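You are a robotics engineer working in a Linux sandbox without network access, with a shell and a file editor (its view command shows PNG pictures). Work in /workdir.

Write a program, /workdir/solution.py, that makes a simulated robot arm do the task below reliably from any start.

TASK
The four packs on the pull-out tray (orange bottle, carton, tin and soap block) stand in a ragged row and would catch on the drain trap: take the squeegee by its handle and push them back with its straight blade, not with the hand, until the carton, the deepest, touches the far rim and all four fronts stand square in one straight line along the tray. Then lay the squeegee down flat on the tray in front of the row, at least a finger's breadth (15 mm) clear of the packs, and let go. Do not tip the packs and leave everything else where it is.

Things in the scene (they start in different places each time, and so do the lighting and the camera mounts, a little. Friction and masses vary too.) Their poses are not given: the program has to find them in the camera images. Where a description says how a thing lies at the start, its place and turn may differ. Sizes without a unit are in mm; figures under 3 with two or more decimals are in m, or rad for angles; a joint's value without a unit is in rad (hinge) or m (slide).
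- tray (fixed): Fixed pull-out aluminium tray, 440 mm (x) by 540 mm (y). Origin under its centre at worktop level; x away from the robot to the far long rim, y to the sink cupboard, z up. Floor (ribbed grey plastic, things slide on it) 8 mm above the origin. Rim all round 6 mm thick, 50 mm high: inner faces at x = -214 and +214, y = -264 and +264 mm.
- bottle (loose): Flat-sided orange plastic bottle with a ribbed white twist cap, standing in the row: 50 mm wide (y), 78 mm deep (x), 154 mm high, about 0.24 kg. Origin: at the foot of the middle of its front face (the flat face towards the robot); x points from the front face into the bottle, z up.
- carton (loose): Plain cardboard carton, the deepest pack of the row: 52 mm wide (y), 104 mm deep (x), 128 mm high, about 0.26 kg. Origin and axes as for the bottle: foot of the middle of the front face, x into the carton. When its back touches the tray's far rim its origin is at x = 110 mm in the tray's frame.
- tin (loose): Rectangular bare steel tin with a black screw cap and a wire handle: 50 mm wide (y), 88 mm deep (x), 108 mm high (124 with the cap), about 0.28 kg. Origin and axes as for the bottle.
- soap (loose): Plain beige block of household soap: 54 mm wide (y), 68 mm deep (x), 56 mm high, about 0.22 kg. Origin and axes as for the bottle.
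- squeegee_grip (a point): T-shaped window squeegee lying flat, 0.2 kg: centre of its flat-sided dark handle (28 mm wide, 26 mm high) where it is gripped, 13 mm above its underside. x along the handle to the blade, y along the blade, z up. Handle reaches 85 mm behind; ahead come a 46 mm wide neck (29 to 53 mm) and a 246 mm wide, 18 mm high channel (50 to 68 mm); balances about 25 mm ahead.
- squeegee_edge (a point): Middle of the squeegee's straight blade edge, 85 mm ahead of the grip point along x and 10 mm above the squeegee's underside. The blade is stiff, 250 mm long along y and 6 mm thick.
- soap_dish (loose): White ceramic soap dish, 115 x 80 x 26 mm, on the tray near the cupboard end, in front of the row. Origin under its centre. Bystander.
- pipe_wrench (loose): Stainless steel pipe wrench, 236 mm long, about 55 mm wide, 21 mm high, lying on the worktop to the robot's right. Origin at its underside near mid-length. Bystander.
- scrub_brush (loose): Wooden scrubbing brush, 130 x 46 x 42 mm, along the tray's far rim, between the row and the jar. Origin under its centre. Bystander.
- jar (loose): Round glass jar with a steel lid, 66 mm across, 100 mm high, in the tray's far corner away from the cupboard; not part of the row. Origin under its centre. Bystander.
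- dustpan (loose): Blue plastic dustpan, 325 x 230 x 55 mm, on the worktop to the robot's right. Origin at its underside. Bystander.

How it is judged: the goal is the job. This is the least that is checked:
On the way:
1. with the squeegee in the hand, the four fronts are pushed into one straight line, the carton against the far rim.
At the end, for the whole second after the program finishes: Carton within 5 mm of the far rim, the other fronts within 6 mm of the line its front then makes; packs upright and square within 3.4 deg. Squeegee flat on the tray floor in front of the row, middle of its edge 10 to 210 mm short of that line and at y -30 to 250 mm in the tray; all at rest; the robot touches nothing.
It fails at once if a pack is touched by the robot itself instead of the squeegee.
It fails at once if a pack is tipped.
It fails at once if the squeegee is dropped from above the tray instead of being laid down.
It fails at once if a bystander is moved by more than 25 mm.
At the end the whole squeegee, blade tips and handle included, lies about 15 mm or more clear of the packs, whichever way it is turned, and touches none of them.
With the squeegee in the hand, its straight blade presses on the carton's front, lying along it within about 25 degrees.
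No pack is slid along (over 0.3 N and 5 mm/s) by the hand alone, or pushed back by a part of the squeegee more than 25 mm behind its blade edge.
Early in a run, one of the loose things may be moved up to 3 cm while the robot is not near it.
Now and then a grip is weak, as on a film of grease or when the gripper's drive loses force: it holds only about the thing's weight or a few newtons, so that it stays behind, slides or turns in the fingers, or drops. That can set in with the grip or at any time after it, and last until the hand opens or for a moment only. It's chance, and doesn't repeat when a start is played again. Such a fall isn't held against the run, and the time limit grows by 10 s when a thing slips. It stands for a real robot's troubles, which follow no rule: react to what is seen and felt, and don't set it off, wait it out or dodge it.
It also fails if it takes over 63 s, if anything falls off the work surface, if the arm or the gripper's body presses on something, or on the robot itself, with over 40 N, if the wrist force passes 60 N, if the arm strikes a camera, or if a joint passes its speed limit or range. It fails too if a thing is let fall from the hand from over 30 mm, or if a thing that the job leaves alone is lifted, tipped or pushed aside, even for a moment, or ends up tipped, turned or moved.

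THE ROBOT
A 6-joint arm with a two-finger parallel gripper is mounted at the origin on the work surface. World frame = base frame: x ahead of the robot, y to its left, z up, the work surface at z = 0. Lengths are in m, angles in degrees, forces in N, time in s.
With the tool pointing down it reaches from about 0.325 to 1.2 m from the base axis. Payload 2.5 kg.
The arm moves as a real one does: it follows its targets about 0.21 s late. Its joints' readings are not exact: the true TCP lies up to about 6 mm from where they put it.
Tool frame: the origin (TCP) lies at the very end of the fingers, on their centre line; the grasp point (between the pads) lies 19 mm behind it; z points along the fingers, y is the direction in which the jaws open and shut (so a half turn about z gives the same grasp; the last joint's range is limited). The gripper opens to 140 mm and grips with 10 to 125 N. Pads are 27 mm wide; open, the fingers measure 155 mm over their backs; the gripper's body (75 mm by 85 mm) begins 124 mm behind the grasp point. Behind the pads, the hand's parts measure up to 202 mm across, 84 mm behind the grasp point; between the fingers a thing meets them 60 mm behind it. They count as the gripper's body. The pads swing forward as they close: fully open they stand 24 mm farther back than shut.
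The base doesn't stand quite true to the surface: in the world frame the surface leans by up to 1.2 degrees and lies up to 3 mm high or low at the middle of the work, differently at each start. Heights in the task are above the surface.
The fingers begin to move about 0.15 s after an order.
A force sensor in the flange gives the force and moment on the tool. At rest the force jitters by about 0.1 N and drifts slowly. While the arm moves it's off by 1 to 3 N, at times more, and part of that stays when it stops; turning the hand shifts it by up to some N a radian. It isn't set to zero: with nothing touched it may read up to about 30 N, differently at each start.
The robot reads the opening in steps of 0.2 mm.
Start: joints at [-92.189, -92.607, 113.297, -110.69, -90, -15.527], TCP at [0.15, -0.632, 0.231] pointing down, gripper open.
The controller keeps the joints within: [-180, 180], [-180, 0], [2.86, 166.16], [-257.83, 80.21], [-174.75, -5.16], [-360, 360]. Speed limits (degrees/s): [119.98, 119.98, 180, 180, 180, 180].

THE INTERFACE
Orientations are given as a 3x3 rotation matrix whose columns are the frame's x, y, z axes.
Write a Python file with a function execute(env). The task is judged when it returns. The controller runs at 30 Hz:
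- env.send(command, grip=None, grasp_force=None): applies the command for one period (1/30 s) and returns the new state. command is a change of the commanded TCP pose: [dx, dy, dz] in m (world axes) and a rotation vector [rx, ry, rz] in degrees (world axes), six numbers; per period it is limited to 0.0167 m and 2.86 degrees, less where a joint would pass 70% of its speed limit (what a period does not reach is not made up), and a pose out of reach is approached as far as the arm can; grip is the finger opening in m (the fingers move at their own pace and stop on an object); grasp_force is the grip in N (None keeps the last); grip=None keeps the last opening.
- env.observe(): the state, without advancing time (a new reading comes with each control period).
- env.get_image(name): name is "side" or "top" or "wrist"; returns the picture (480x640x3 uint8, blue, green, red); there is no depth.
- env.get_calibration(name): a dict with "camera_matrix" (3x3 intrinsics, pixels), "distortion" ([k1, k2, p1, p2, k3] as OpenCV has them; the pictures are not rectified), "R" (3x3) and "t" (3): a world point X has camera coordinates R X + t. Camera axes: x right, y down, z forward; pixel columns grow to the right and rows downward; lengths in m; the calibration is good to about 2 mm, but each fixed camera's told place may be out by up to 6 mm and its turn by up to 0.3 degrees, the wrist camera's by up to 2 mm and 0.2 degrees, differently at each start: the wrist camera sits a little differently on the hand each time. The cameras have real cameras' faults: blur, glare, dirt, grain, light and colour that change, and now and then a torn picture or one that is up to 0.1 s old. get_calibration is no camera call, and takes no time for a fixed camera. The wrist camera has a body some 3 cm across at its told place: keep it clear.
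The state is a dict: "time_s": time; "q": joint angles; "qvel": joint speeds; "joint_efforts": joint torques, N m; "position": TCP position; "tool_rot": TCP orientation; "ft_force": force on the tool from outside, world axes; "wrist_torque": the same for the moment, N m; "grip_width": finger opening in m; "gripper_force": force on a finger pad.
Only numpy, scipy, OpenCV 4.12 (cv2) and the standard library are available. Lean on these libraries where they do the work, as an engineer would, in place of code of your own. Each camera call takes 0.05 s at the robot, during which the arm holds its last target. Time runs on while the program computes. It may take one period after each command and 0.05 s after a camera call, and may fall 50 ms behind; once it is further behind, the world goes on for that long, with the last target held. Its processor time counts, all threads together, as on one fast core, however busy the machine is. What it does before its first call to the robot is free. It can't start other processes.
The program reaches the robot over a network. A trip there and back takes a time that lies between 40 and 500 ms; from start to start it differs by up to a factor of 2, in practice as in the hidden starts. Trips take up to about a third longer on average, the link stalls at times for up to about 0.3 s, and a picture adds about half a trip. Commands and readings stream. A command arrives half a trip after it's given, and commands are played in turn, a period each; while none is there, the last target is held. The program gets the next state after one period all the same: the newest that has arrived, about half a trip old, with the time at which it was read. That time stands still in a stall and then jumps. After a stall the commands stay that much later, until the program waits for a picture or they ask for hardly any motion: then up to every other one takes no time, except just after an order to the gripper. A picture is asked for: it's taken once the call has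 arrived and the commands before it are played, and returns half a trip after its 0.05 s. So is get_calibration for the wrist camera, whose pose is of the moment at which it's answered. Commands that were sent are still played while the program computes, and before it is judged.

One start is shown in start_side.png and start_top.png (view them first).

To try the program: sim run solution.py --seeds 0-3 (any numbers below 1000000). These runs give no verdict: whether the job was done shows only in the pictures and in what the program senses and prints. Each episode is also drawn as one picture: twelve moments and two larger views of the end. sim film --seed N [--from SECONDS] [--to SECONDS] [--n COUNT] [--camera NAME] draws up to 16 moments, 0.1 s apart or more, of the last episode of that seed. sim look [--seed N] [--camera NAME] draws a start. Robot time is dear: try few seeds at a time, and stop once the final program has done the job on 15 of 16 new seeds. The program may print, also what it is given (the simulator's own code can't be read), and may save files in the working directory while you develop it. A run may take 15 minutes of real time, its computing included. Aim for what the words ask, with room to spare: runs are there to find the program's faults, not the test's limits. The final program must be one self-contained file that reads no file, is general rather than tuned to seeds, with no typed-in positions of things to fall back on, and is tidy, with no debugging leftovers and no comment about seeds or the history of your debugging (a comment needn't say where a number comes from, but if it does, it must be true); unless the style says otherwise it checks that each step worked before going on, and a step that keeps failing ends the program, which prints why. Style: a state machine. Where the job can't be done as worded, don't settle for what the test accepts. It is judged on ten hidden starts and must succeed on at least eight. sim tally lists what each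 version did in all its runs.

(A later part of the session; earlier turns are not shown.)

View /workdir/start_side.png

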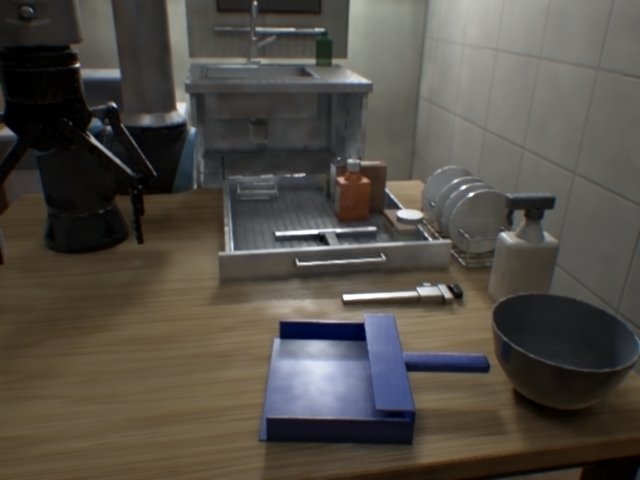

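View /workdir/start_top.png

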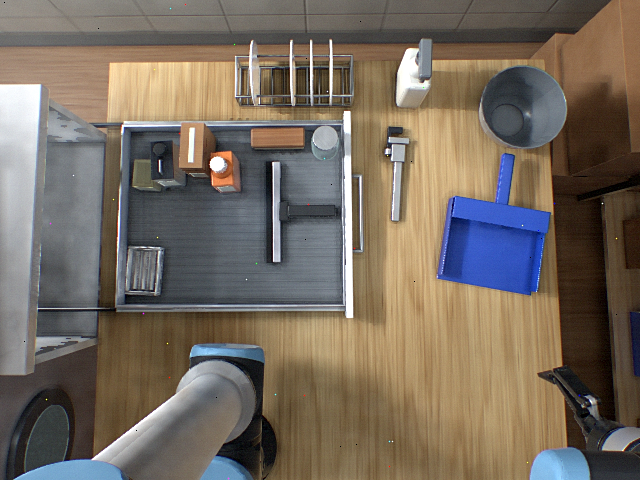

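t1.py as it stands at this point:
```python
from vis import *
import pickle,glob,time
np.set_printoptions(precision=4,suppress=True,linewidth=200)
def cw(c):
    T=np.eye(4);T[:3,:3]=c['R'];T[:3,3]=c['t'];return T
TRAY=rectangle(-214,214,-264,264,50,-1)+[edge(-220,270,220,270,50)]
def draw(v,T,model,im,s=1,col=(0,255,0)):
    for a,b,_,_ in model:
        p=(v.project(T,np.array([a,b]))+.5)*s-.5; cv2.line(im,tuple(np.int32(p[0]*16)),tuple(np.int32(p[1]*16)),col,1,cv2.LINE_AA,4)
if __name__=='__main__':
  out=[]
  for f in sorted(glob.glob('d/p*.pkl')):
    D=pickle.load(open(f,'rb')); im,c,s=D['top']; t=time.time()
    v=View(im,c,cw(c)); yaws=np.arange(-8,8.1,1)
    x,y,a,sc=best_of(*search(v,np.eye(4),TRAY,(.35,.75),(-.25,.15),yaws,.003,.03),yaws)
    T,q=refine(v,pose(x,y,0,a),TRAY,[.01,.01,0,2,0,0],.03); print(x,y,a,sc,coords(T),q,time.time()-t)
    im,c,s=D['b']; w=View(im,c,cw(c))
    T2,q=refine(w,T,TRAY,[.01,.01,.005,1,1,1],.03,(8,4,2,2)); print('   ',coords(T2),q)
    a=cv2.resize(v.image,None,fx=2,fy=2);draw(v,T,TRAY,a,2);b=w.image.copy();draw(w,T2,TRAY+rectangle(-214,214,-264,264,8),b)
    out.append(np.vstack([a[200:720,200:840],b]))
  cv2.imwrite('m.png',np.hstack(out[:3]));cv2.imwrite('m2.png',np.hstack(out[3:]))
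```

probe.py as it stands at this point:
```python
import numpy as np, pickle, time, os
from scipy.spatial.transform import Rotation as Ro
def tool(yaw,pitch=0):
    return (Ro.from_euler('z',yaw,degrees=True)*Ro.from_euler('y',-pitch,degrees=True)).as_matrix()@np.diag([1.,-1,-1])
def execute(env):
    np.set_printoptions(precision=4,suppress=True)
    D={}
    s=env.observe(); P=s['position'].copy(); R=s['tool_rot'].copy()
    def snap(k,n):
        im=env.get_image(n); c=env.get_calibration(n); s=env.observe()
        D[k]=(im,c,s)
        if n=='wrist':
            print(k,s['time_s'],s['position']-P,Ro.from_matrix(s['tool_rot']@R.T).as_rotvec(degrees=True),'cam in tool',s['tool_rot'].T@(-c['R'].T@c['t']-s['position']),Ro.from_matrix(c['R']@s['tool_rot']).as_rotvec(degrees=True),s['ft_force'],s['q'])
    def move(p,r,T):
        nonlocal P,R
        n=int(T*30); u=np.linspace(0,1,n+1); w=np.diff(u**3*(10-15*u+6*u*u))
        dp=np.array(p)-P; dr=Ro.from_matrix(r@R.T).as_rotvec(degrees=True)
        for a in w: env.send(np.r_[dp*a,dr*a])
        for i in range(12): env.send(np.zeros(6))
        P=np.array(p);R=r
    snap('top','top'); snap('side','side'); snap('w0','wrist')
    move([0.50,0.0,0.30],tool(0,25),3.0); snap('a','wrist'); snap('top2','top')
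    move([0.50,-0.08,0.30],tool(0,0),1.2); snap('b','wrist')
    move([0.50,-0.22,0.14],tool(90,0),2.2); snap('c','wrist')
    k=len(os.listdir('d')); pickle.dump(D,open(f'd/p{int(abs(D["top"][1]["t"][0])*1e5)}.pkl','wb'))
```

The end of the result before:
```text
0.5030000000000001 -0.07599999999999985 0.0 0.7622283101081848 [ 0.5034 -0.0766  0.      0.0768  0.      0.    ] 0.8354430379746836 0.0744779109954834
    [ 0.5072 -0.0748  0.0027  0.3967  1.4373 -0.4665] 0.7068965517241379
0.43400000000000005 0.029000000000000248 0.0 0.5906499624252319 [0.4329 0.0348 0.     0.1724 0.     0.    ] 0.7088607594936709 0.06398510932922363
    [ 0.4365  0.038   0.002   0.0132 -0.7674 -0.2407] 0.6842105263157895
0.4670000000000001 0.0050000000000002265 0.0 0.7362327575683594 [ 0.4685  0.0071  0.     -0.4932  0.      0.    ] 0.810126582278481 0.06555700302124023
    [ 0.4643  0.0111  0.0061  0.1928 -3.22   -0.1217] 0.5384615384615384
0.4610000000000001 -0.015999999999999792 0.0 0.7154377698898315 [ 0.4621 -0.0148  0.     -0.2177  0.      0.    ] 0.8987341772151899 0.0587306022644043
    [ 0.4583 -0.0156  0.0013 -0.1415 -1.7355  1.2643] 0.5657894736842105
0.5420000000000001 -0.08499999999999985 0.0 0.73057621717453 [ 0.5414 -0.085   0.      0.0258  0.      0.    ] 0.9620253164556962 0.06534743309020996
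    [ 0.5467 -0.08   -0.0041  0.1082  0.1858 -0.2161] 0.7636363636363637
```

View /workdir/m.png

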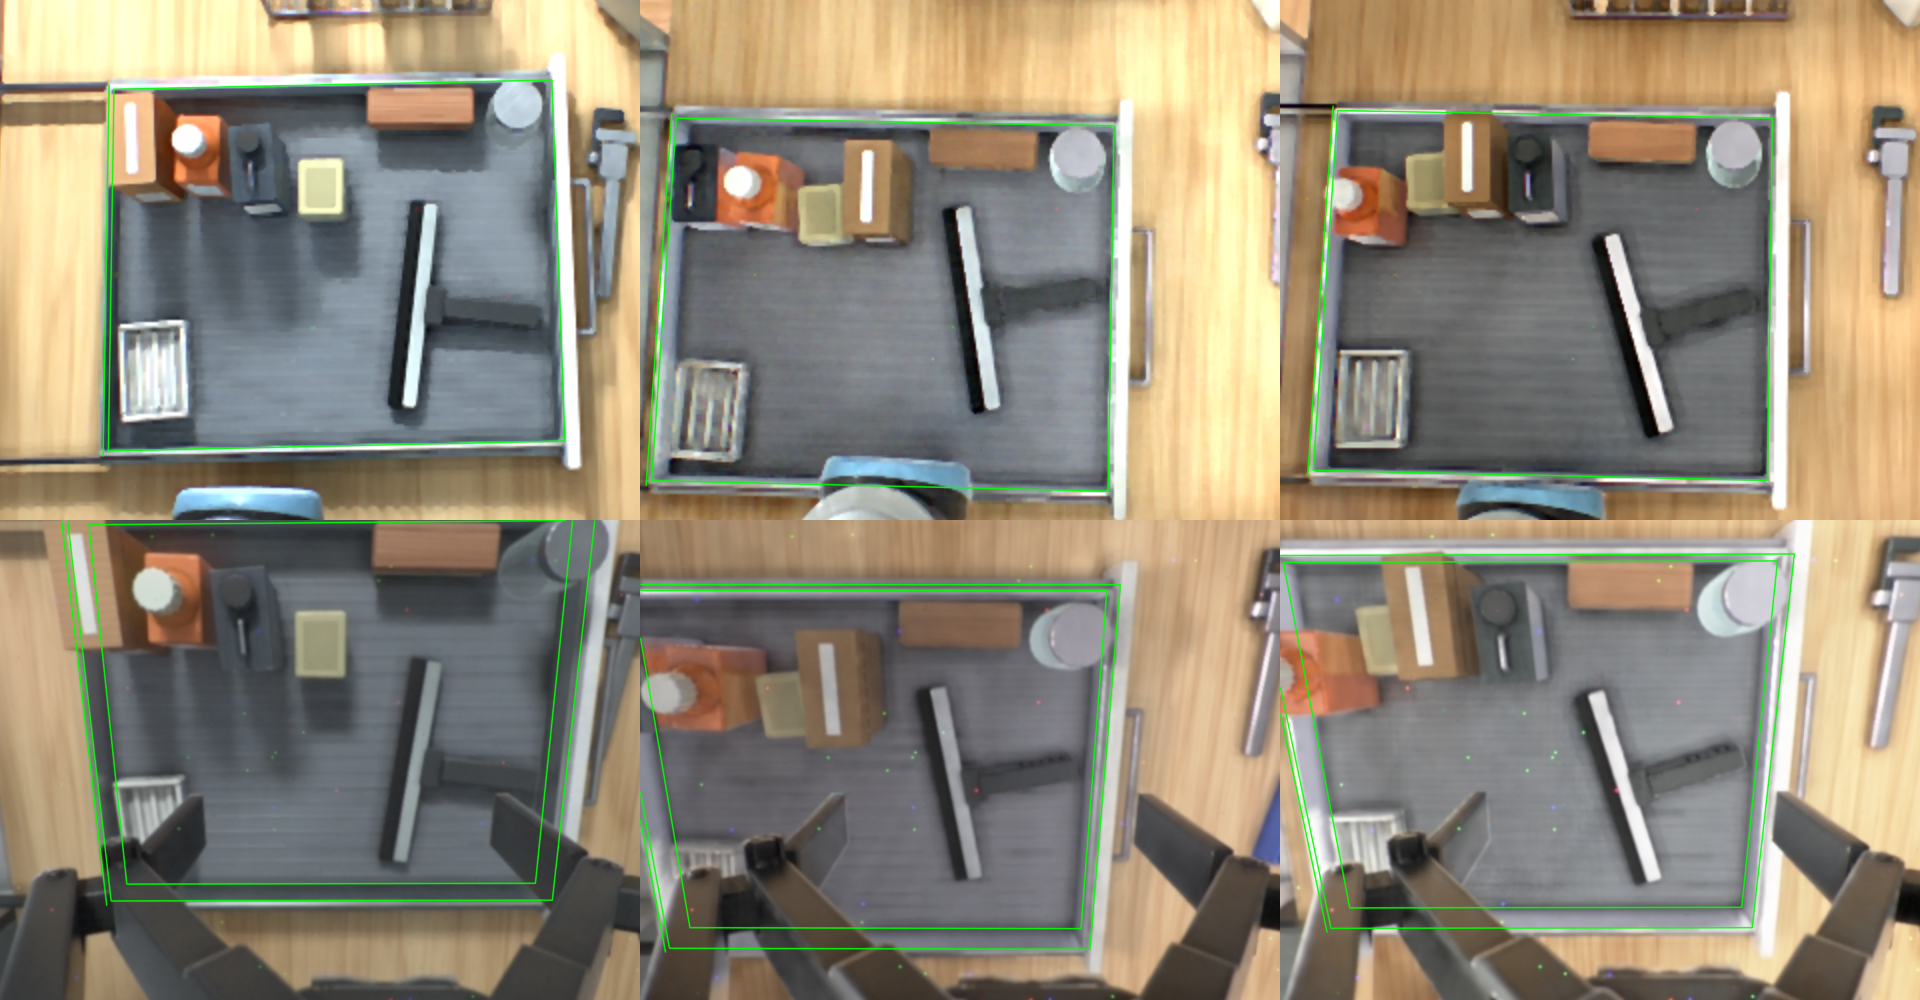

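```bash
cd /workdir; cat > t2.py <<'E'
from t1 import *
SQ=[edge(85,-125,85,125,13,-1),edge(68,-123,68,123,18,1,1.5),edge(50,-123,50,-25,18,-1),edge(50,25,50,123,18,-1),
 edge(50,-123,68,-123,18,1,3),edge(50,123,68,123,18,-1,3),edge(68,-125,85,-125,13,-1,3),edge(68,125,85,125,13,1,3),
 edge(-85,14,29,14,26,1,.5),edge(-85,-14,29,-14,26,-1,.5)]
# left of +y heading is -x
SQ=[edge(85,-125,85,125,13,-1),edge(68,-123,68,123,18,1,1.5),edge(50,-123,50,-25,18,-1),edge(50,25,50,123,18,-1)]+SQ[4:]
if __name__=='__main__':
  out=[]
  for f in sorted(glob.glob('d/p*.pkl')):
    D=pickle.load(open(f,'rb')); im,c,s=D['top']
    v=View(im,c,cw(c)); yaws=np.arange(-8,8.1,1)
    x,y,a,sc=best_of(*search(v,np.eye(4),TRAY,(.35,.75),(-.25,.15),yaws,.003,.03),yaws)
    T,q=refine(v,pose(x,y,0,a),TRAY,[.01,.01,0,2,0,0],.03); F=T@pose(z=.008)
    row=[]
    for k in ['top','b','c']:
        im,c,s=D[k]; w=View(im,c,cw(c)); t=time.time(); yaws=np.arange(-45,135,3.)
        x,y,a,sc=best_of(*search(w,F,SQ,(-.17,.17),(-.22,.22),yaws,.004,.02),yaws); t1=time.time()-t
        S,q=refine(w,F@pose(x,y,0,a),SQ,[.01,.01,.01*(k!='top'),3,0,0],.012,(6,3,2)); print(k,np.array([x,y,a,sc]),coords(inv(F)@S),round(q,2),t1,time.time()-t)
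        b=w.image.copy();draw(w,S,SQ,b);row.append(b)
    out.append(np.hstack(row))
  cv2.imwrite('m.png',np.vstack(out[2:]))
E
python3 t2.py
```

View /workdir/m.png

```text
top [-0.062  -0.156  81.      0.8308] [-0.0605 -0.158   0.     82.4736  0.      0.    ] 0.96 0.13246989250183105 0.15811419486999512
b [-0.062  -0.156  81.      0.7126] [-0.0598 -0.1593 -0.0007 83.0366  0.      0.    ] 0.96 0.10080242156982422 0.11944770812988281
c [-0.062  -0.164  81.      0.7229] [-0.0615 -0.1643 -0.0017 82.8821  0.      0.    ] 0.96 0.1056058406829834 0.12605643272399902
top [ 0.006  -0.164  99.      0.8384] [  0.0054  -0.1626   0.     100.3162   0.       0.    ] 0.96 0.09646248817443848 0.11578178405761719
b [  0.002   -0.152  102.       0.7221] [  0.0004  -0.152   -0.0084 100.6224   0.       0.    ] 0.88 0.0966348648071289 0.11681389808654785
c [ 0.002  -0.16   99.      0.4691] [ 0.0001 -0.1571 -0.0051 99.4922  0.      0.    ] 0.51 0.10231256484985352 0.12729883193969727
top [ -0.03    -0.164  108.       0.8514] [ -0.0275  -0.1638   0.     107.5186   0.       0.    ] 0.94 0.09499239921569824 0.1129000186920166
b [ -0.026   -0.156  108.       0.7584] [ -0.0265  -0.1579   0.0038 108.2852   0.       0.    ] 0.88 0.09640622138977051 0.11981034278869629
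c [ -0.03    -0.16   108.       0.7309] [ -0.0296  -0.1598   0.0007 107.925    0.       0.    ] 0.6 0.10132026672363281 0.12360954284667969
top [ -0.014   -0.16   105.       0.7878] [ -0.013   -0.1589   0.     104.989    0.       0.    ] 0.9 0.09173941612243652 0.11098766326904297
b [ -0.014   -0.152  105.       0.7591] [ -0.0148  -0.1541  -0.0033 105.3297   0.       0.    ] 0.9 0.09734916687011719 0.1162865161895752
c [ -0.018   -0.156  105.       0.7524] [ -0.0157  -0.1539  -0.0029 105.4172   0.       0.    ] 0.84 0.10003805160522461 0.12142181396484375
top [-0.042  -0.16   99.      0.8457] [-0.0441 -0.1591  0.     97.338   0.      0.    ] 0.97 0.0932457447052002 0.11009764671325684
b [-0.054  -0.152  99.      0.6583] [-0.0554 -0.155  -0.0048 97.691   0.      0.    ] 0.72 0.10011744499206543 0.12014317512512207
c [-0.05  -0.156 99.     0.677] [-0.0537 -0.1574 -0.0031 97.5506  0.      0.    ] 0.75 0.09987688064575195 0.12366676330566406
```

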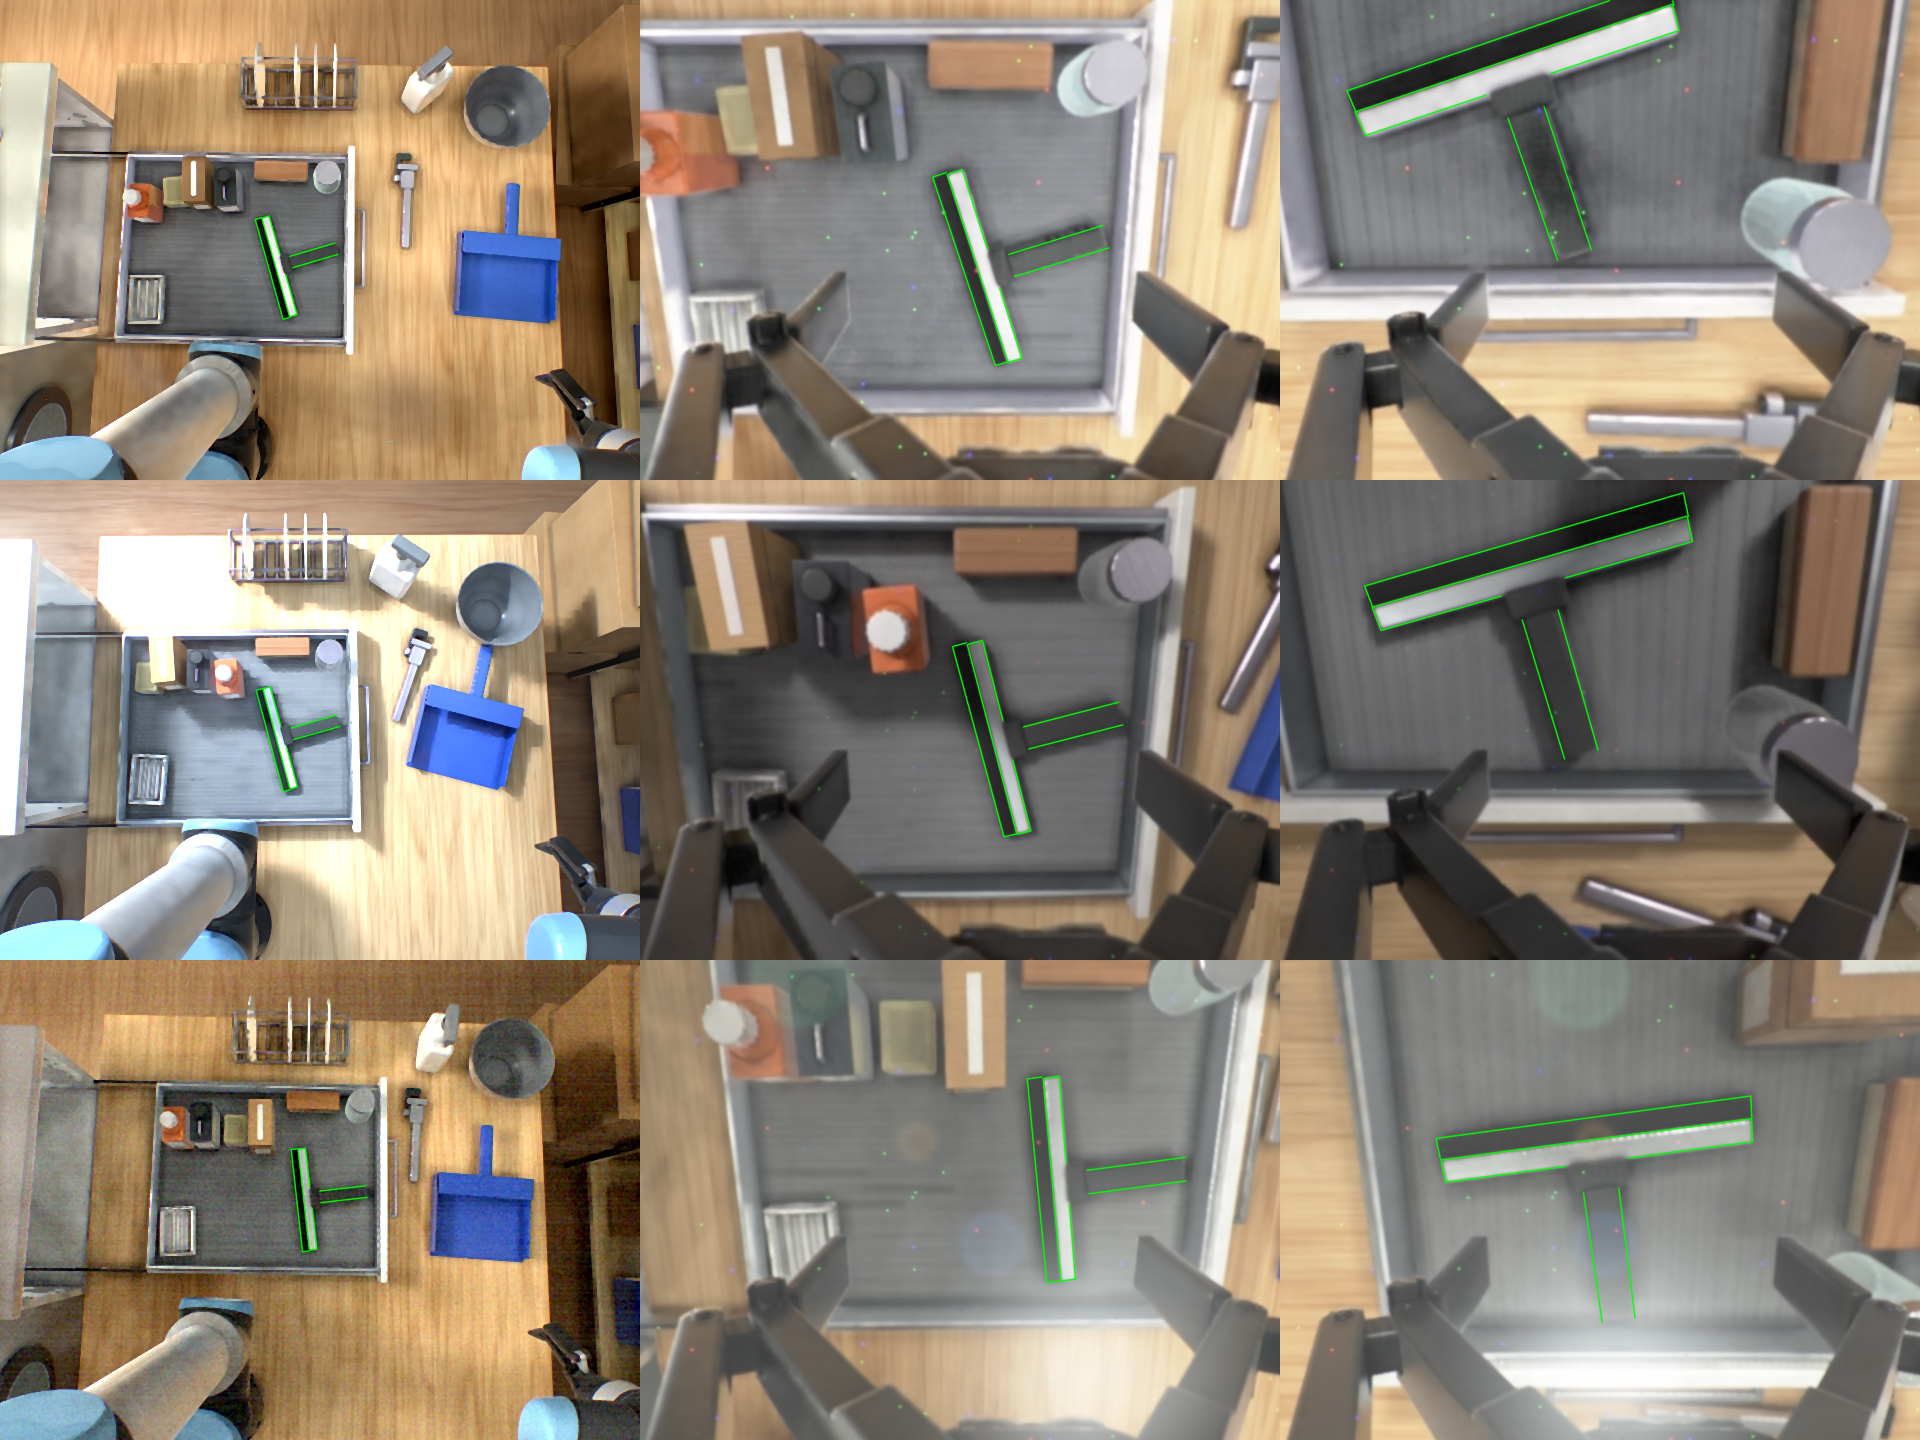

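```bash
cd /workdir; (cat vis.py; cat <<'E'
import pickle
np.set_printoptions(precision=4,suppress=True,linewidth=200)
TRAY=rectangle(-214,214,-264,264,50,-1)+[edge(-220,270,220,270,50)]
SQ=[edge(85,-125,85,125,13,-1),edge(68,-123,68,123,18,1,1.5),edge(50,-123,50,-25,18,-1),edge(50,25,50,123,18,-1),
 edge(50,-123,68,-123,18,1,3),edge(50,123,68,123,18,-1,3),edge(68,-125,85,-125,13,-1,3),edge(68,125,85,125,13,1,3),
 edge(-85,14,29,14,26,1,.5),edge(-85,-14,29,-14,26,-1,.5)]
def cw(c):
    T=np.eye(4);T[:3,:3]=c['R'];T[:3,3]=c['t'];return T
def hand(s):
    T=np.eye(4);T[:3,:3]=s['tool_rot']@np.diag([1,-1,-1]);T[:3,3]=s['position'];return T
def execute(env):
    D={}; H=hand(env.observe())
    def snap(k,n):
        im=env.get_image(n); c=env.get_calibration(n); s=env.observe(); D[k]=(im,c,s); return View(im,c,cw(c))
    def move(T,t,g=None,rest=10):
        nonlocal H
        n=int(t*30); u=np.linspace(0,1,n+1); w=np.diff(u**3*(10-15*u+6*u*u))
        d=np.r_[T[:3,3]-H[:3,3],Rotation.from_matrix(T[:3,:3]@H[:3,:3].T).as_rotvec(degrees=True)]
        for a in w: env.send(d*a,g)
        for i in range(rest): s=env.send(np.zeros(6))
        H=T.copy()
        e=coords(inv(T)@hand(env.observe()))
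        if rest and (np.abs(e[:3]).max()>.0005 or np.abs(e[3:]).max()>.1): print('err',e)
    v=snap('top','top'); yaws=np.arange(-8,8.1,1)
    x,y,a,sc=best_of(*search(v,np.eye(4),TRAY,(.35,.75),(-.25,.15),yaws,.003,.03),yaws)
    T,q=refine(v,pose(x,y,0,a),TRAY,[.01,.01,0,2,0,0],.03); F=T@pose(z=.008); print(coords(T))
    move(F@pose(-.055,.06,.385,90,-5),3.2); w=snap('s','wrist'); snap('top2','top'); print(env.observe()['q'])
    yaws=np.arange(45,135,3.)
    x,y,a,sc=best_of(*search(w,F,SQ,(-.17,.17),(-.22,.22),yaws,.004,.02),yaws)
    S,q=refine(w,F@pose(x,y,0,a),SQ,[.01,.01,.01,3,0,0],.012,(6,3,2)); print(coords(inv(F)@S),q)
    move(F@pose(-.06,.11,.33,0,22),2.0); snap('s0','wrist'); print(env.observe()['q'])
    D['touch']=[]
    for i,(x,y) in enumerate([(-.04,.15),(-.12,.02),(.12,-.03)][:2]+[(.13,-.15)][:0]):
        move(F@pose(x,y,.04,0),1.6 if i==0 else 1.,0.0); move(F@pose(x,y,.014,0),.5)
        f0=env.observe()['ft_force'][2]; L=[]
        for k in range(150):
            s=env.send([0,0,-.0002,0,0,0]); H[2,3]-=.0002; L.append((H[2,3],s['position'][2],s['ft_force'][2]-f0))
            if L[-1][2]>3: break
        p=s['position'].copy()
        for k in range(8):
            s=env.send([0,0,.0002*(k<8),0,0,0]); H[2,3]+=.0002; L.append((H[2,3],s['position'][2],s['ft_force'][2]-f0))
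        if i==0: print(np.array(L[-12:]).T)
        D['touch'].append(p); print('touch',p); move(F@pose(x,y,.05,0),.5,rest=0)
    move(F@pose(-.1,-.05,.08,0),.8,rest=0)
    move(S@pose(z=.06),2.0,.065); w=snap('h','wrist')
    S,q=refine(w,S,SQ,[.01,.01,.01,3,0,0],.012,(12,6,3,2)); print(coords(inv(F)@S),q,coords(S))
    move(S@pose(.005,0,.006),1.2); snap('g0','wrist')
    for k in range(30):
        s=env.send(np.zeros(6),0.0,60)
        if k%4==0: print(s['time_s'],s['grip_width'],s['gripper_force'],s['ft_force'])
    snap('g1','wrist')
    move(S@pose(.005,0,.018),.6); w=snap('g2','wrist'); print(env.observe()['ft_force'])
    S2,q=refine(w,S@pose(z=.012),SQ,[.01,.01,.01,3,0,0],.012,(12,6,3,2)); print('inhand',coords(inv(H)@S2),q)
    pickle.dump(D,open(f'd/q{int(abs(D["top"][1]["t"][0])*1e5)}.pkl','wb'))
E
) > probe.py; sim run probe.py --seeds 6-9
```

```text
seed 6: stopped at 11.77 s: the force at the wrist passed 60 N (11.77 s, 0.21 s of it while the program computed)
  peaks (forces smoothed over 0.04 s; joint_speed as a share of its limit): {'wrist_N': 61.42, 'joint_speed': 0.53}
  printed:
    [0.4469 0.0295 0.     0.2132 0.     0.    ]
    err [-0.0024  0.0007 -0.0003 -6.8132  0.0165 -0.2991]
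    [ -17.7043 -123.001   117.0087  -82.7394  -85.2035 -101.6797]
    [ -0.0061  -0.1568  -0.0003 104.5587   0.       0.    ] 0.7623762376237624
    err [ 0.     -0.0001  0.0001 -5.9898 -0.0509 -0.3063]
    [  -3.5904 -105.9157  111.2915  -73.4319  -91.7192    2.5725]
    err [-0.0001 -0.0001  0.0006 -6.1188  0.0465 -0.3009]
    err [-0.     -0.      0.0007 -6.1193 -0.0103 -0.2939]
seed 7: stopped at 11.94 s: the force at the wrist passed 60 N (11.94 s, 0.17 s of it while the program computed)
  peaks (forces smoothed over 0.04 s; joint_speed as a share of its limit): {'wrist_N': 61.05, 'joint_speed': 0.54}
  printed:
    [ 0.5063 -0.0883  0.      0.1081  0.      0.    ]
    err [-0.0002  0.0001 -0.     -6.285   0.0179 -0.2765]
    [ -30.102  -116.291   113.6597  -85.1049  -85.5854 -114.061 ]
    [-0.0335 -0.1519 -0.0042 90.4986  0.      0.    ] 0.801980198019802
    err [ 0.     -0.0001  0.0001 -5.9439 -0.0516 -0.3042]
    [ -15.0703 -101.6754  108.2819  -75.3709  -95.9171   -8.0761]
    err [-0.0001 -0.0001  0.0006 -6.0715  0.0478 -0.2953]
    err [-0.0001  0.      0.0007 -6.0733 -0.0085 -0.2899]
    [[ 0.0092  0.009   0.0088  0.0086  0.0088  0.009   0.0092  0.0094  0.0096  0.0098  0.01    0.0102]
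     [ 0.0118  0.0118  0.0118  0.0106  0.0106  0.0106  0.0105  0.0105  0.0105  0.0104  0.0104  0.0104]
     [ 0.2135  0.2135  0.2135 14.0601 15.9937 17.6832 19.1246 22.0093 27.2458 33.9787 42.3363 51.2824]]
    touch [0.4661 0.0617 0.0106]
seed 8: stopped at 12.91 s: the force at the wrist passed 60 N (12.91 s, 0.15 s of it while the program computed)
  peaks (forces smoothed over 0.04 s; joint_speed as a share of its limit): {'wrist_N': 60.26, 'joint_speed': 0.52}
  printed:
    [ 0.483   0.0074  0.     -0.1615  0.      0.    ]
    err [-0.0025  0.0009 -0.0003 -6.6849  0.0185 -0.2939]
    [ -19.114  -119.165   115.2876  -84.7622  -85.2288 -102.8804]
    [-0.0744 -0.163  -0.0049 87.0462  0.      0.    ] 0.7277227722772277
    err [-0.     -0.0001  0.0001 -5.8118 -0.0536 -0.3013]
    [  -5.7117 -102.7469  108.9819  -74.3471  -92.3655    0.7825]
    err [-0.0001 -0.0001  0.0007 -5.9496  0.0535 -0.2946]
    err [-0.0001 -0.      0.0008 -5.9505 -0.0086 -0.2879]
seed 9: stopped at 12.81 s: the force at the wrist passed 60 N (12.81 s, 0.06 s of it while the program computed)
  peaks (forces smoothed over 0.04 s; joint_speed as a share of its limit): {'wrist_N': 61.75, 'joint_speed': 0.54}
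  printed:
    [ 0.5088 -0.0881  0.     -0.3362  0.      0.    ]
    err [-0.0004  0.0002 -0.0001 -6.1238  0.0167 -0.2684]
    [ -29.8451 -116.0026  113.5169  -85.2963  -85.5589 -113.5576]
    [-0.0076 -0.1484  0.0079 93.3414  0.      0.    ] 0.7524752475247525
    err [-0.     -0.0001  0.0001 -5.744  -0.0519 -0.296 ]
    [ -15.0273 -101.3365  108.0055  -75.3871  -95.7305   -7.8176]
    err [-0.0001 -0.0001  0.0007 -5.8739  0.0517 -0.2867]
    err [-0.0001  0.      0.0007 -5.8731 -0.0103 -0.2806]
seed 6 drawn, picture: /workdir/pics/film_10_6.png
seed 7 drawn, picture: /workdir/pics/film_10_7.png
seed 8 drawn, picture: /workdir/pics/film_10_8.png
seed 9 drawn, picture: /workdir/pics/film_10_9.png
4 run
```

```bash
cd /workdir; python3 - <<'E'
s=open('probe.py').read()
s=s.replace("90,-5),3.2)","90,-5),3.8)").replace("0,22),2.0)","0,22),2.3)").replace("move(S@pose(z=.06),2.0","move(S@pose(z=.06),2.6")
a=s.index("        f0=env");b=s.index("        D['touch'].append")
s=s[:a]+'''        s=env.observe(); f0=s['ft_force'][2]; L=[]
        for k in range(300):
            dz=np.clip(s['position'][2]-.0009-H[2,3],-.0002,0)
            s=env.send([0,0,dz,0,0,0]); H[2,3]+=dz; L.append((H[2,3]*1e3,s['position'][2]*1e3,s['ft_force'][2]-f0))
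            if L[-1][2]>3: break
        p=s['position'].copy()
        for k in range(10):
            s=env.send([0,0,.001*(k<3),0,0,0]); H[2,3]+=.001*(k<3); L.append((H[2,3]*1e3,s['position'][2]*1e3,s['ft_force'][2]-f0))
        if i==0: print(np.array(L[-14:]).T.round(1))
'''+s[b:]
s=s.replace("(-.04,.15),(-.12,.02),(.12,-.03)][:2]+[(.13,-.15)][:0]","(-.03,.19),(-.12,.03),(.13,-.2)][:2]").replace("y,.014,0),.5)","y,.011,0),.7,rest=14)")
open('probe.py','w').write(s)
E
sim run probe.py --seeds 6-9
```

```text
seed 6: ran (29.84 s, 0.06 s of it while the program computed)
  peaks (forces smoothed over 0.04 s; joint_speed as a share of its limit): {'wrist_N': 24.28, 'joint_speed': 0.46}
  printed:
    [0.4469 0.0295 0.     0.2132 0.     0.    ]
    err [-0.0013  0.0004 -0.0002 -0.288   0.0015 -0.0127]
    [ -17.6645 -122.8033  116.8723  -82.5306  -85.2419 -107.9313]
    [ -0.0069  -0.1573   0.0004 104.3626   0.       0.    ] 0.7623762376237624
    [  -3.7966 -105.9712  111.3271  -73.4081  -91.5025   -3.7337]
    err [-0.0001 -0.0002  0.0006  0.0031  0.0698 -0.0016]
    [[10.6 10.5 10.4 10.3 11.3 12.3 13.3 13.3 13.3 13.3 13.3 13.3 13.3 13.3]
     [11.4 11.3 11.2 11.1 11.1 11.  11.  11.  11.  11.1 11.3 11.7 12.  12.3]
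     [-0.9 -1.1 -0.8  4.9  9.9 14.8 19.9 22.6 16.6  3.3 -0.8 -1.1 -0.9 -0.1]]
    touch [0.4163 0.2194 0.0111]
    err [ 0.0008  0.0012  0.0002 -0.0166 -0.006  -0.0028]
    touch [0.3269 0.059  0.0112]
    err [ 0.0002  0.0001  0.     -0.1861 -0.0011  0.0017]
    [ -0.0062  -0.1581  -0.0018 103.8142   0.       0.    ] 0.7920792079207921 [  0.4413  -0.1286   0.0062 104.0274   0.       0.    ]
    26.225 0.064976 0.0 [-9.8645  8.624   1.9917]
    26.3583 0.064976 0.0 [-9.8029  8.4472  2.1222]
    26.4917 0.04464 0.0 [-9.8681  8.4315  2.1291]
    26.625 0.025296000000000003 58.74546217532043 [-9.6663 11.2346 10.1468]
    26.7583 0.025296000000000003 58.73899931355936 [-9.618  11.0771  9.5749]
    26.8917 0.025296000000000003 58.73912905570705 [-9.4996 11.1089  9.5502]
    27.025 0.025296000000000003 58.73876790250051 [-9.7642 11.0154  9.5659]
    27.1583 0.025296000000000003 58.73948372853192 [-9.8545 10.9659  9.4254]
    [-9.0922  9.3715 -0.195 ]
    inhand [-0.0047  0.0023 -0.0031 -0.0022  0.      0.    ] 0.8168316831683168
seed 7: ran (30.79 s, 0.07 s of it while the program computed)
  peaks (forces smoothed over 0.04 s; joint_speed as a share of its limit): {'wrist_N': 24.01, 'joint_speed': 0.47}
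  printed:
    [ 0.5063 -0.0883  0.      0.1081  0.      0.    ]
    [ -30.0194 -116.0979  113.5072  -84.8961  -85.6775 -120.2208]
    [-0.0332 -0.1527 -0.0032 91.0042  0.      0.    ] 0.8465346534653465
    [ -15.2546 -101.6858  108.2775  -75.3098  -95.6979  -14.3056]
    err [-0.0001 -0.0002  0.0006  0.0011  0.0686  0.0008]
    [[10.9 10.8 10.7 10.6 11.6 12.6 13.6 13.6 13.6 13.6 13.6 13.6 13.6 13.6]
     [11.7 11.6 11.5 11.5 11.4 11.4 11.3 11.3 11.4 11.4 11.6 12.  12.3 12.6]
     [ 0.3  0.4  0.3  3.5  8.6 13.  17.7 22.  17.6  5.9 -0.1  0.2  0.5  0.5]]
    touch [0.476  0.1017 0.0115]
    err [ 0.001   0.0014  0.0001 -0.0163 -0.0028 -0.0037]
    touch [ 0.3863 -0.0585  0.0077]
    [-0.0338 -0.1533 -0.001  90.8333  0.      0.    ] 0.6386138613861386 [ 0.4728 -0.2416  0.007  90.9414  0.      0.    ]
    27.1667 0.064976 0.0 [ -0.9579 -13.5437   1.5686]
    27.3 0.064976 0.0 [ -0.6718 -13.7738   1.2242]
    27.4333 0.042656 0.0 [ -0.9899 -13.4027   1.1445]
    27.5667 0.024800000000000003 59.337504360446474 [ -3.3089 -11.3407  11.0773]
    27.7 0.024800000000000003 59.32854918966768 [ -3.1717 -11.422   11.0379]
    27.8333 0.024800000000000003 59.32714122256584 [ -3.2274 -11.4405  11.0441]
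    27.9667 0.024800000000000003 59.3279855338551 [ -2.8329 -11.4282  10.7143]
    28.0917 0.024800000000000003 59.32841601814289 [ -3.3429 -11.2066  10.7646]
    [ -0.5373 -13.3861  -1.3257]
    inhand [-0.0047  0.0018 -0.0066 -0.085   0.      0.    ] 0.5891089108910891
seed 8: ran (34.02 s, 0.11 s of it while the program computed)
  peaks (forces smoothed over 0.04 s; joint_speed as a share of its limit): {'wrist_N': 29.39, 'joint_speed': 0.46}
  printed:
    [ 0.483   0.0074  0.     -0.1615  0.      0.    ]
    err [-0.0013  0.0005 -0.0002 -0.3101  0.0015 -0.0139]
    [ -19.0702 -118.9739  115.143   -84.5462  -85.2707 -108.9664]
    [-0.0747 -0.1632 -0.0048 86.7789  0.      0.    ] 0.7277227722772277
    [  -5.9014 -102.7906  109.01    -74.3218  -92.1487   -5.3362]
    err [-0.0001 -0.0002  0.0007  0.0021  0.0731 -0.0019]
    [[ 4.8  4.7  4.6  4.5  5.5  6.5  7.5  7.5  7.5  7.5  7.5  7.5  7.5  7.5]
     [ 5.6  5.5  5.4  5.3  5.3  5.3  5.2  5.2  5.3  5.4  5.6  5.8  6.2  6.5]
     [-0.4 -0.6 -0.3  4.   9.6 14.4 18.3 22.7 16.2  2.6 -0.7 -0.9 -0.6 -1.1]]
    touch [0.4535 0.1975 0.0053]
    err [ 0.0008  0.0013  0.0001 -0.0154 -0.0027 -0.0031]
    touch [0.3631 0.0378 0.0057]
    err [ 0.0003  0.0001  0.0001 -0.2461 -0.0005  0.0008]
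    [-0.0749 -0.1649 -0.0029 86.4913  0.      0.    ] 0.6237623762376238 [ 0.4076 -0.1572  0.0051 86.3298  0.      0.    ]
    30.3667 0.064976 0.0 [ 7.3248  8.3456 11.0787]
    30.5 0.064976 0.0 [ 7.3134  8.1983 11.0471]
    30.625 0.046872000000000004 0.0 [ 7.1842  8.2735 11.096 ]
    30.7667 0.025048 59.334151453804225 [ 6.1757  9.7045 19.9401]
    30.9 0.025048 59.335534797864966 [ 6.0779  9.4664 19.8604]
    31.0333 0.025048 59.33358530557598 [ 5.9853  9.6387 20.2379]
    31.1667 0.025048 59.33378543355502 [ 6.3961  9.4818 20.2556]
    31.2917 0.025048 59.33295247712522 [ 6.2073  9.6229 20.1071]
    [6.2103 8.1243 7.6451]
    inhand [-0.0046  0.0031 -0.006  -0.3337  0.      0.    ] 0.6089108910891089
seed 9: ran (34.11 s, 0.07 s of it while the program computed)
  peaks (forces smoothed over 0.04 s; joint_speed as a share of its limit): {'wrist_N': 27.88, 'joint_speed': 0.47}
  printed:
    [ 0.5088 -0.0881  0.     -0.3362  0.      0.    ]
    [ -29.7683 -115.8146  113.3685  -85.0913  -85.6455 -119.5234]
    [-0.0048 -0.1536 -0.0068 92.97    0.      0.    ] 0.8217821782178217
    [ -15.2054 -101.3477  108.0022  -75.33    -95.5167  -13.8418]
    err [-0.0001 -0.0002  0.0006  0.0013  0.067   0.001 ]
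    [[ 3.   2.9  2.8  2.7  3.7  4.7  5.7  5.7  5.7  5.7  5.7  5.7  5.7  5.7]
     [ 3.8  3.7  3.6  3.5  3.5  3.4  3.4  3.4  3.5  3.6  3.8  4.2  4.5  4.8]
     [ 0.3  0.4  1.1  6.5 11.5 16.1 21.3 22.8 14.3  0.8  0.2 -0.2 -0.1 -0.2]]
    touch [0.4799 0.1021 0.0035]
    err [ 0.0012  0.0017  0.0002 -0.019  -0.0064 -0.0051]
    touch [ 0.389  -0.0574  0.0055]
    [-0.0055 -0.1554 -0.0032 92.8322  0.      0.    ] 0.8366336633663366 [ 0.5024 -0.2435  0.0048 92.496   0.      0.    ]
    30.4583 0.064976 0.0 [-11.8624  -2.0832  -8.7167]
    30.5917 0.064976 0.0 [-11.8168  -2.0875  -9.1099]
    30.725 0.04464 0.0 [-11.8218  -1.9959  -9.1635]
    30.8583 0.025048 59.151918717543595 [-12.6351  -0.5829  -1.0273]
    30.9917 0.025048 59.16502063017106 [-12.58    -0.6918  -1.3478]
    31.125 0.025048 59.16603954217862 [-12.8119  -0.4555  -1.3177]
    31.2583 0.025048 59.16701881826157 [-12.9913  -0.5817  -1.0548]
    31.3917 0.025048 59.157906589061895 [-11.9641  -2.011   -3.5693]
    [-12.4587  -2.7001 -11.4488]
    inhand [-0.0055  0.0009 -0.0088  0.0624  0.      0.    ] 0.7722772277227723
seed 6 drawn, picture: /workdir/pics/film_14_6.png
seed 7 drawn, picture: /workdir/pics/film_14_7.png
seed 8 drawn, picture: /workdir/pics/film_14_8.png
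seed 9 drawn, picture: /workdir/pics/film_14_9.png
4 run
```

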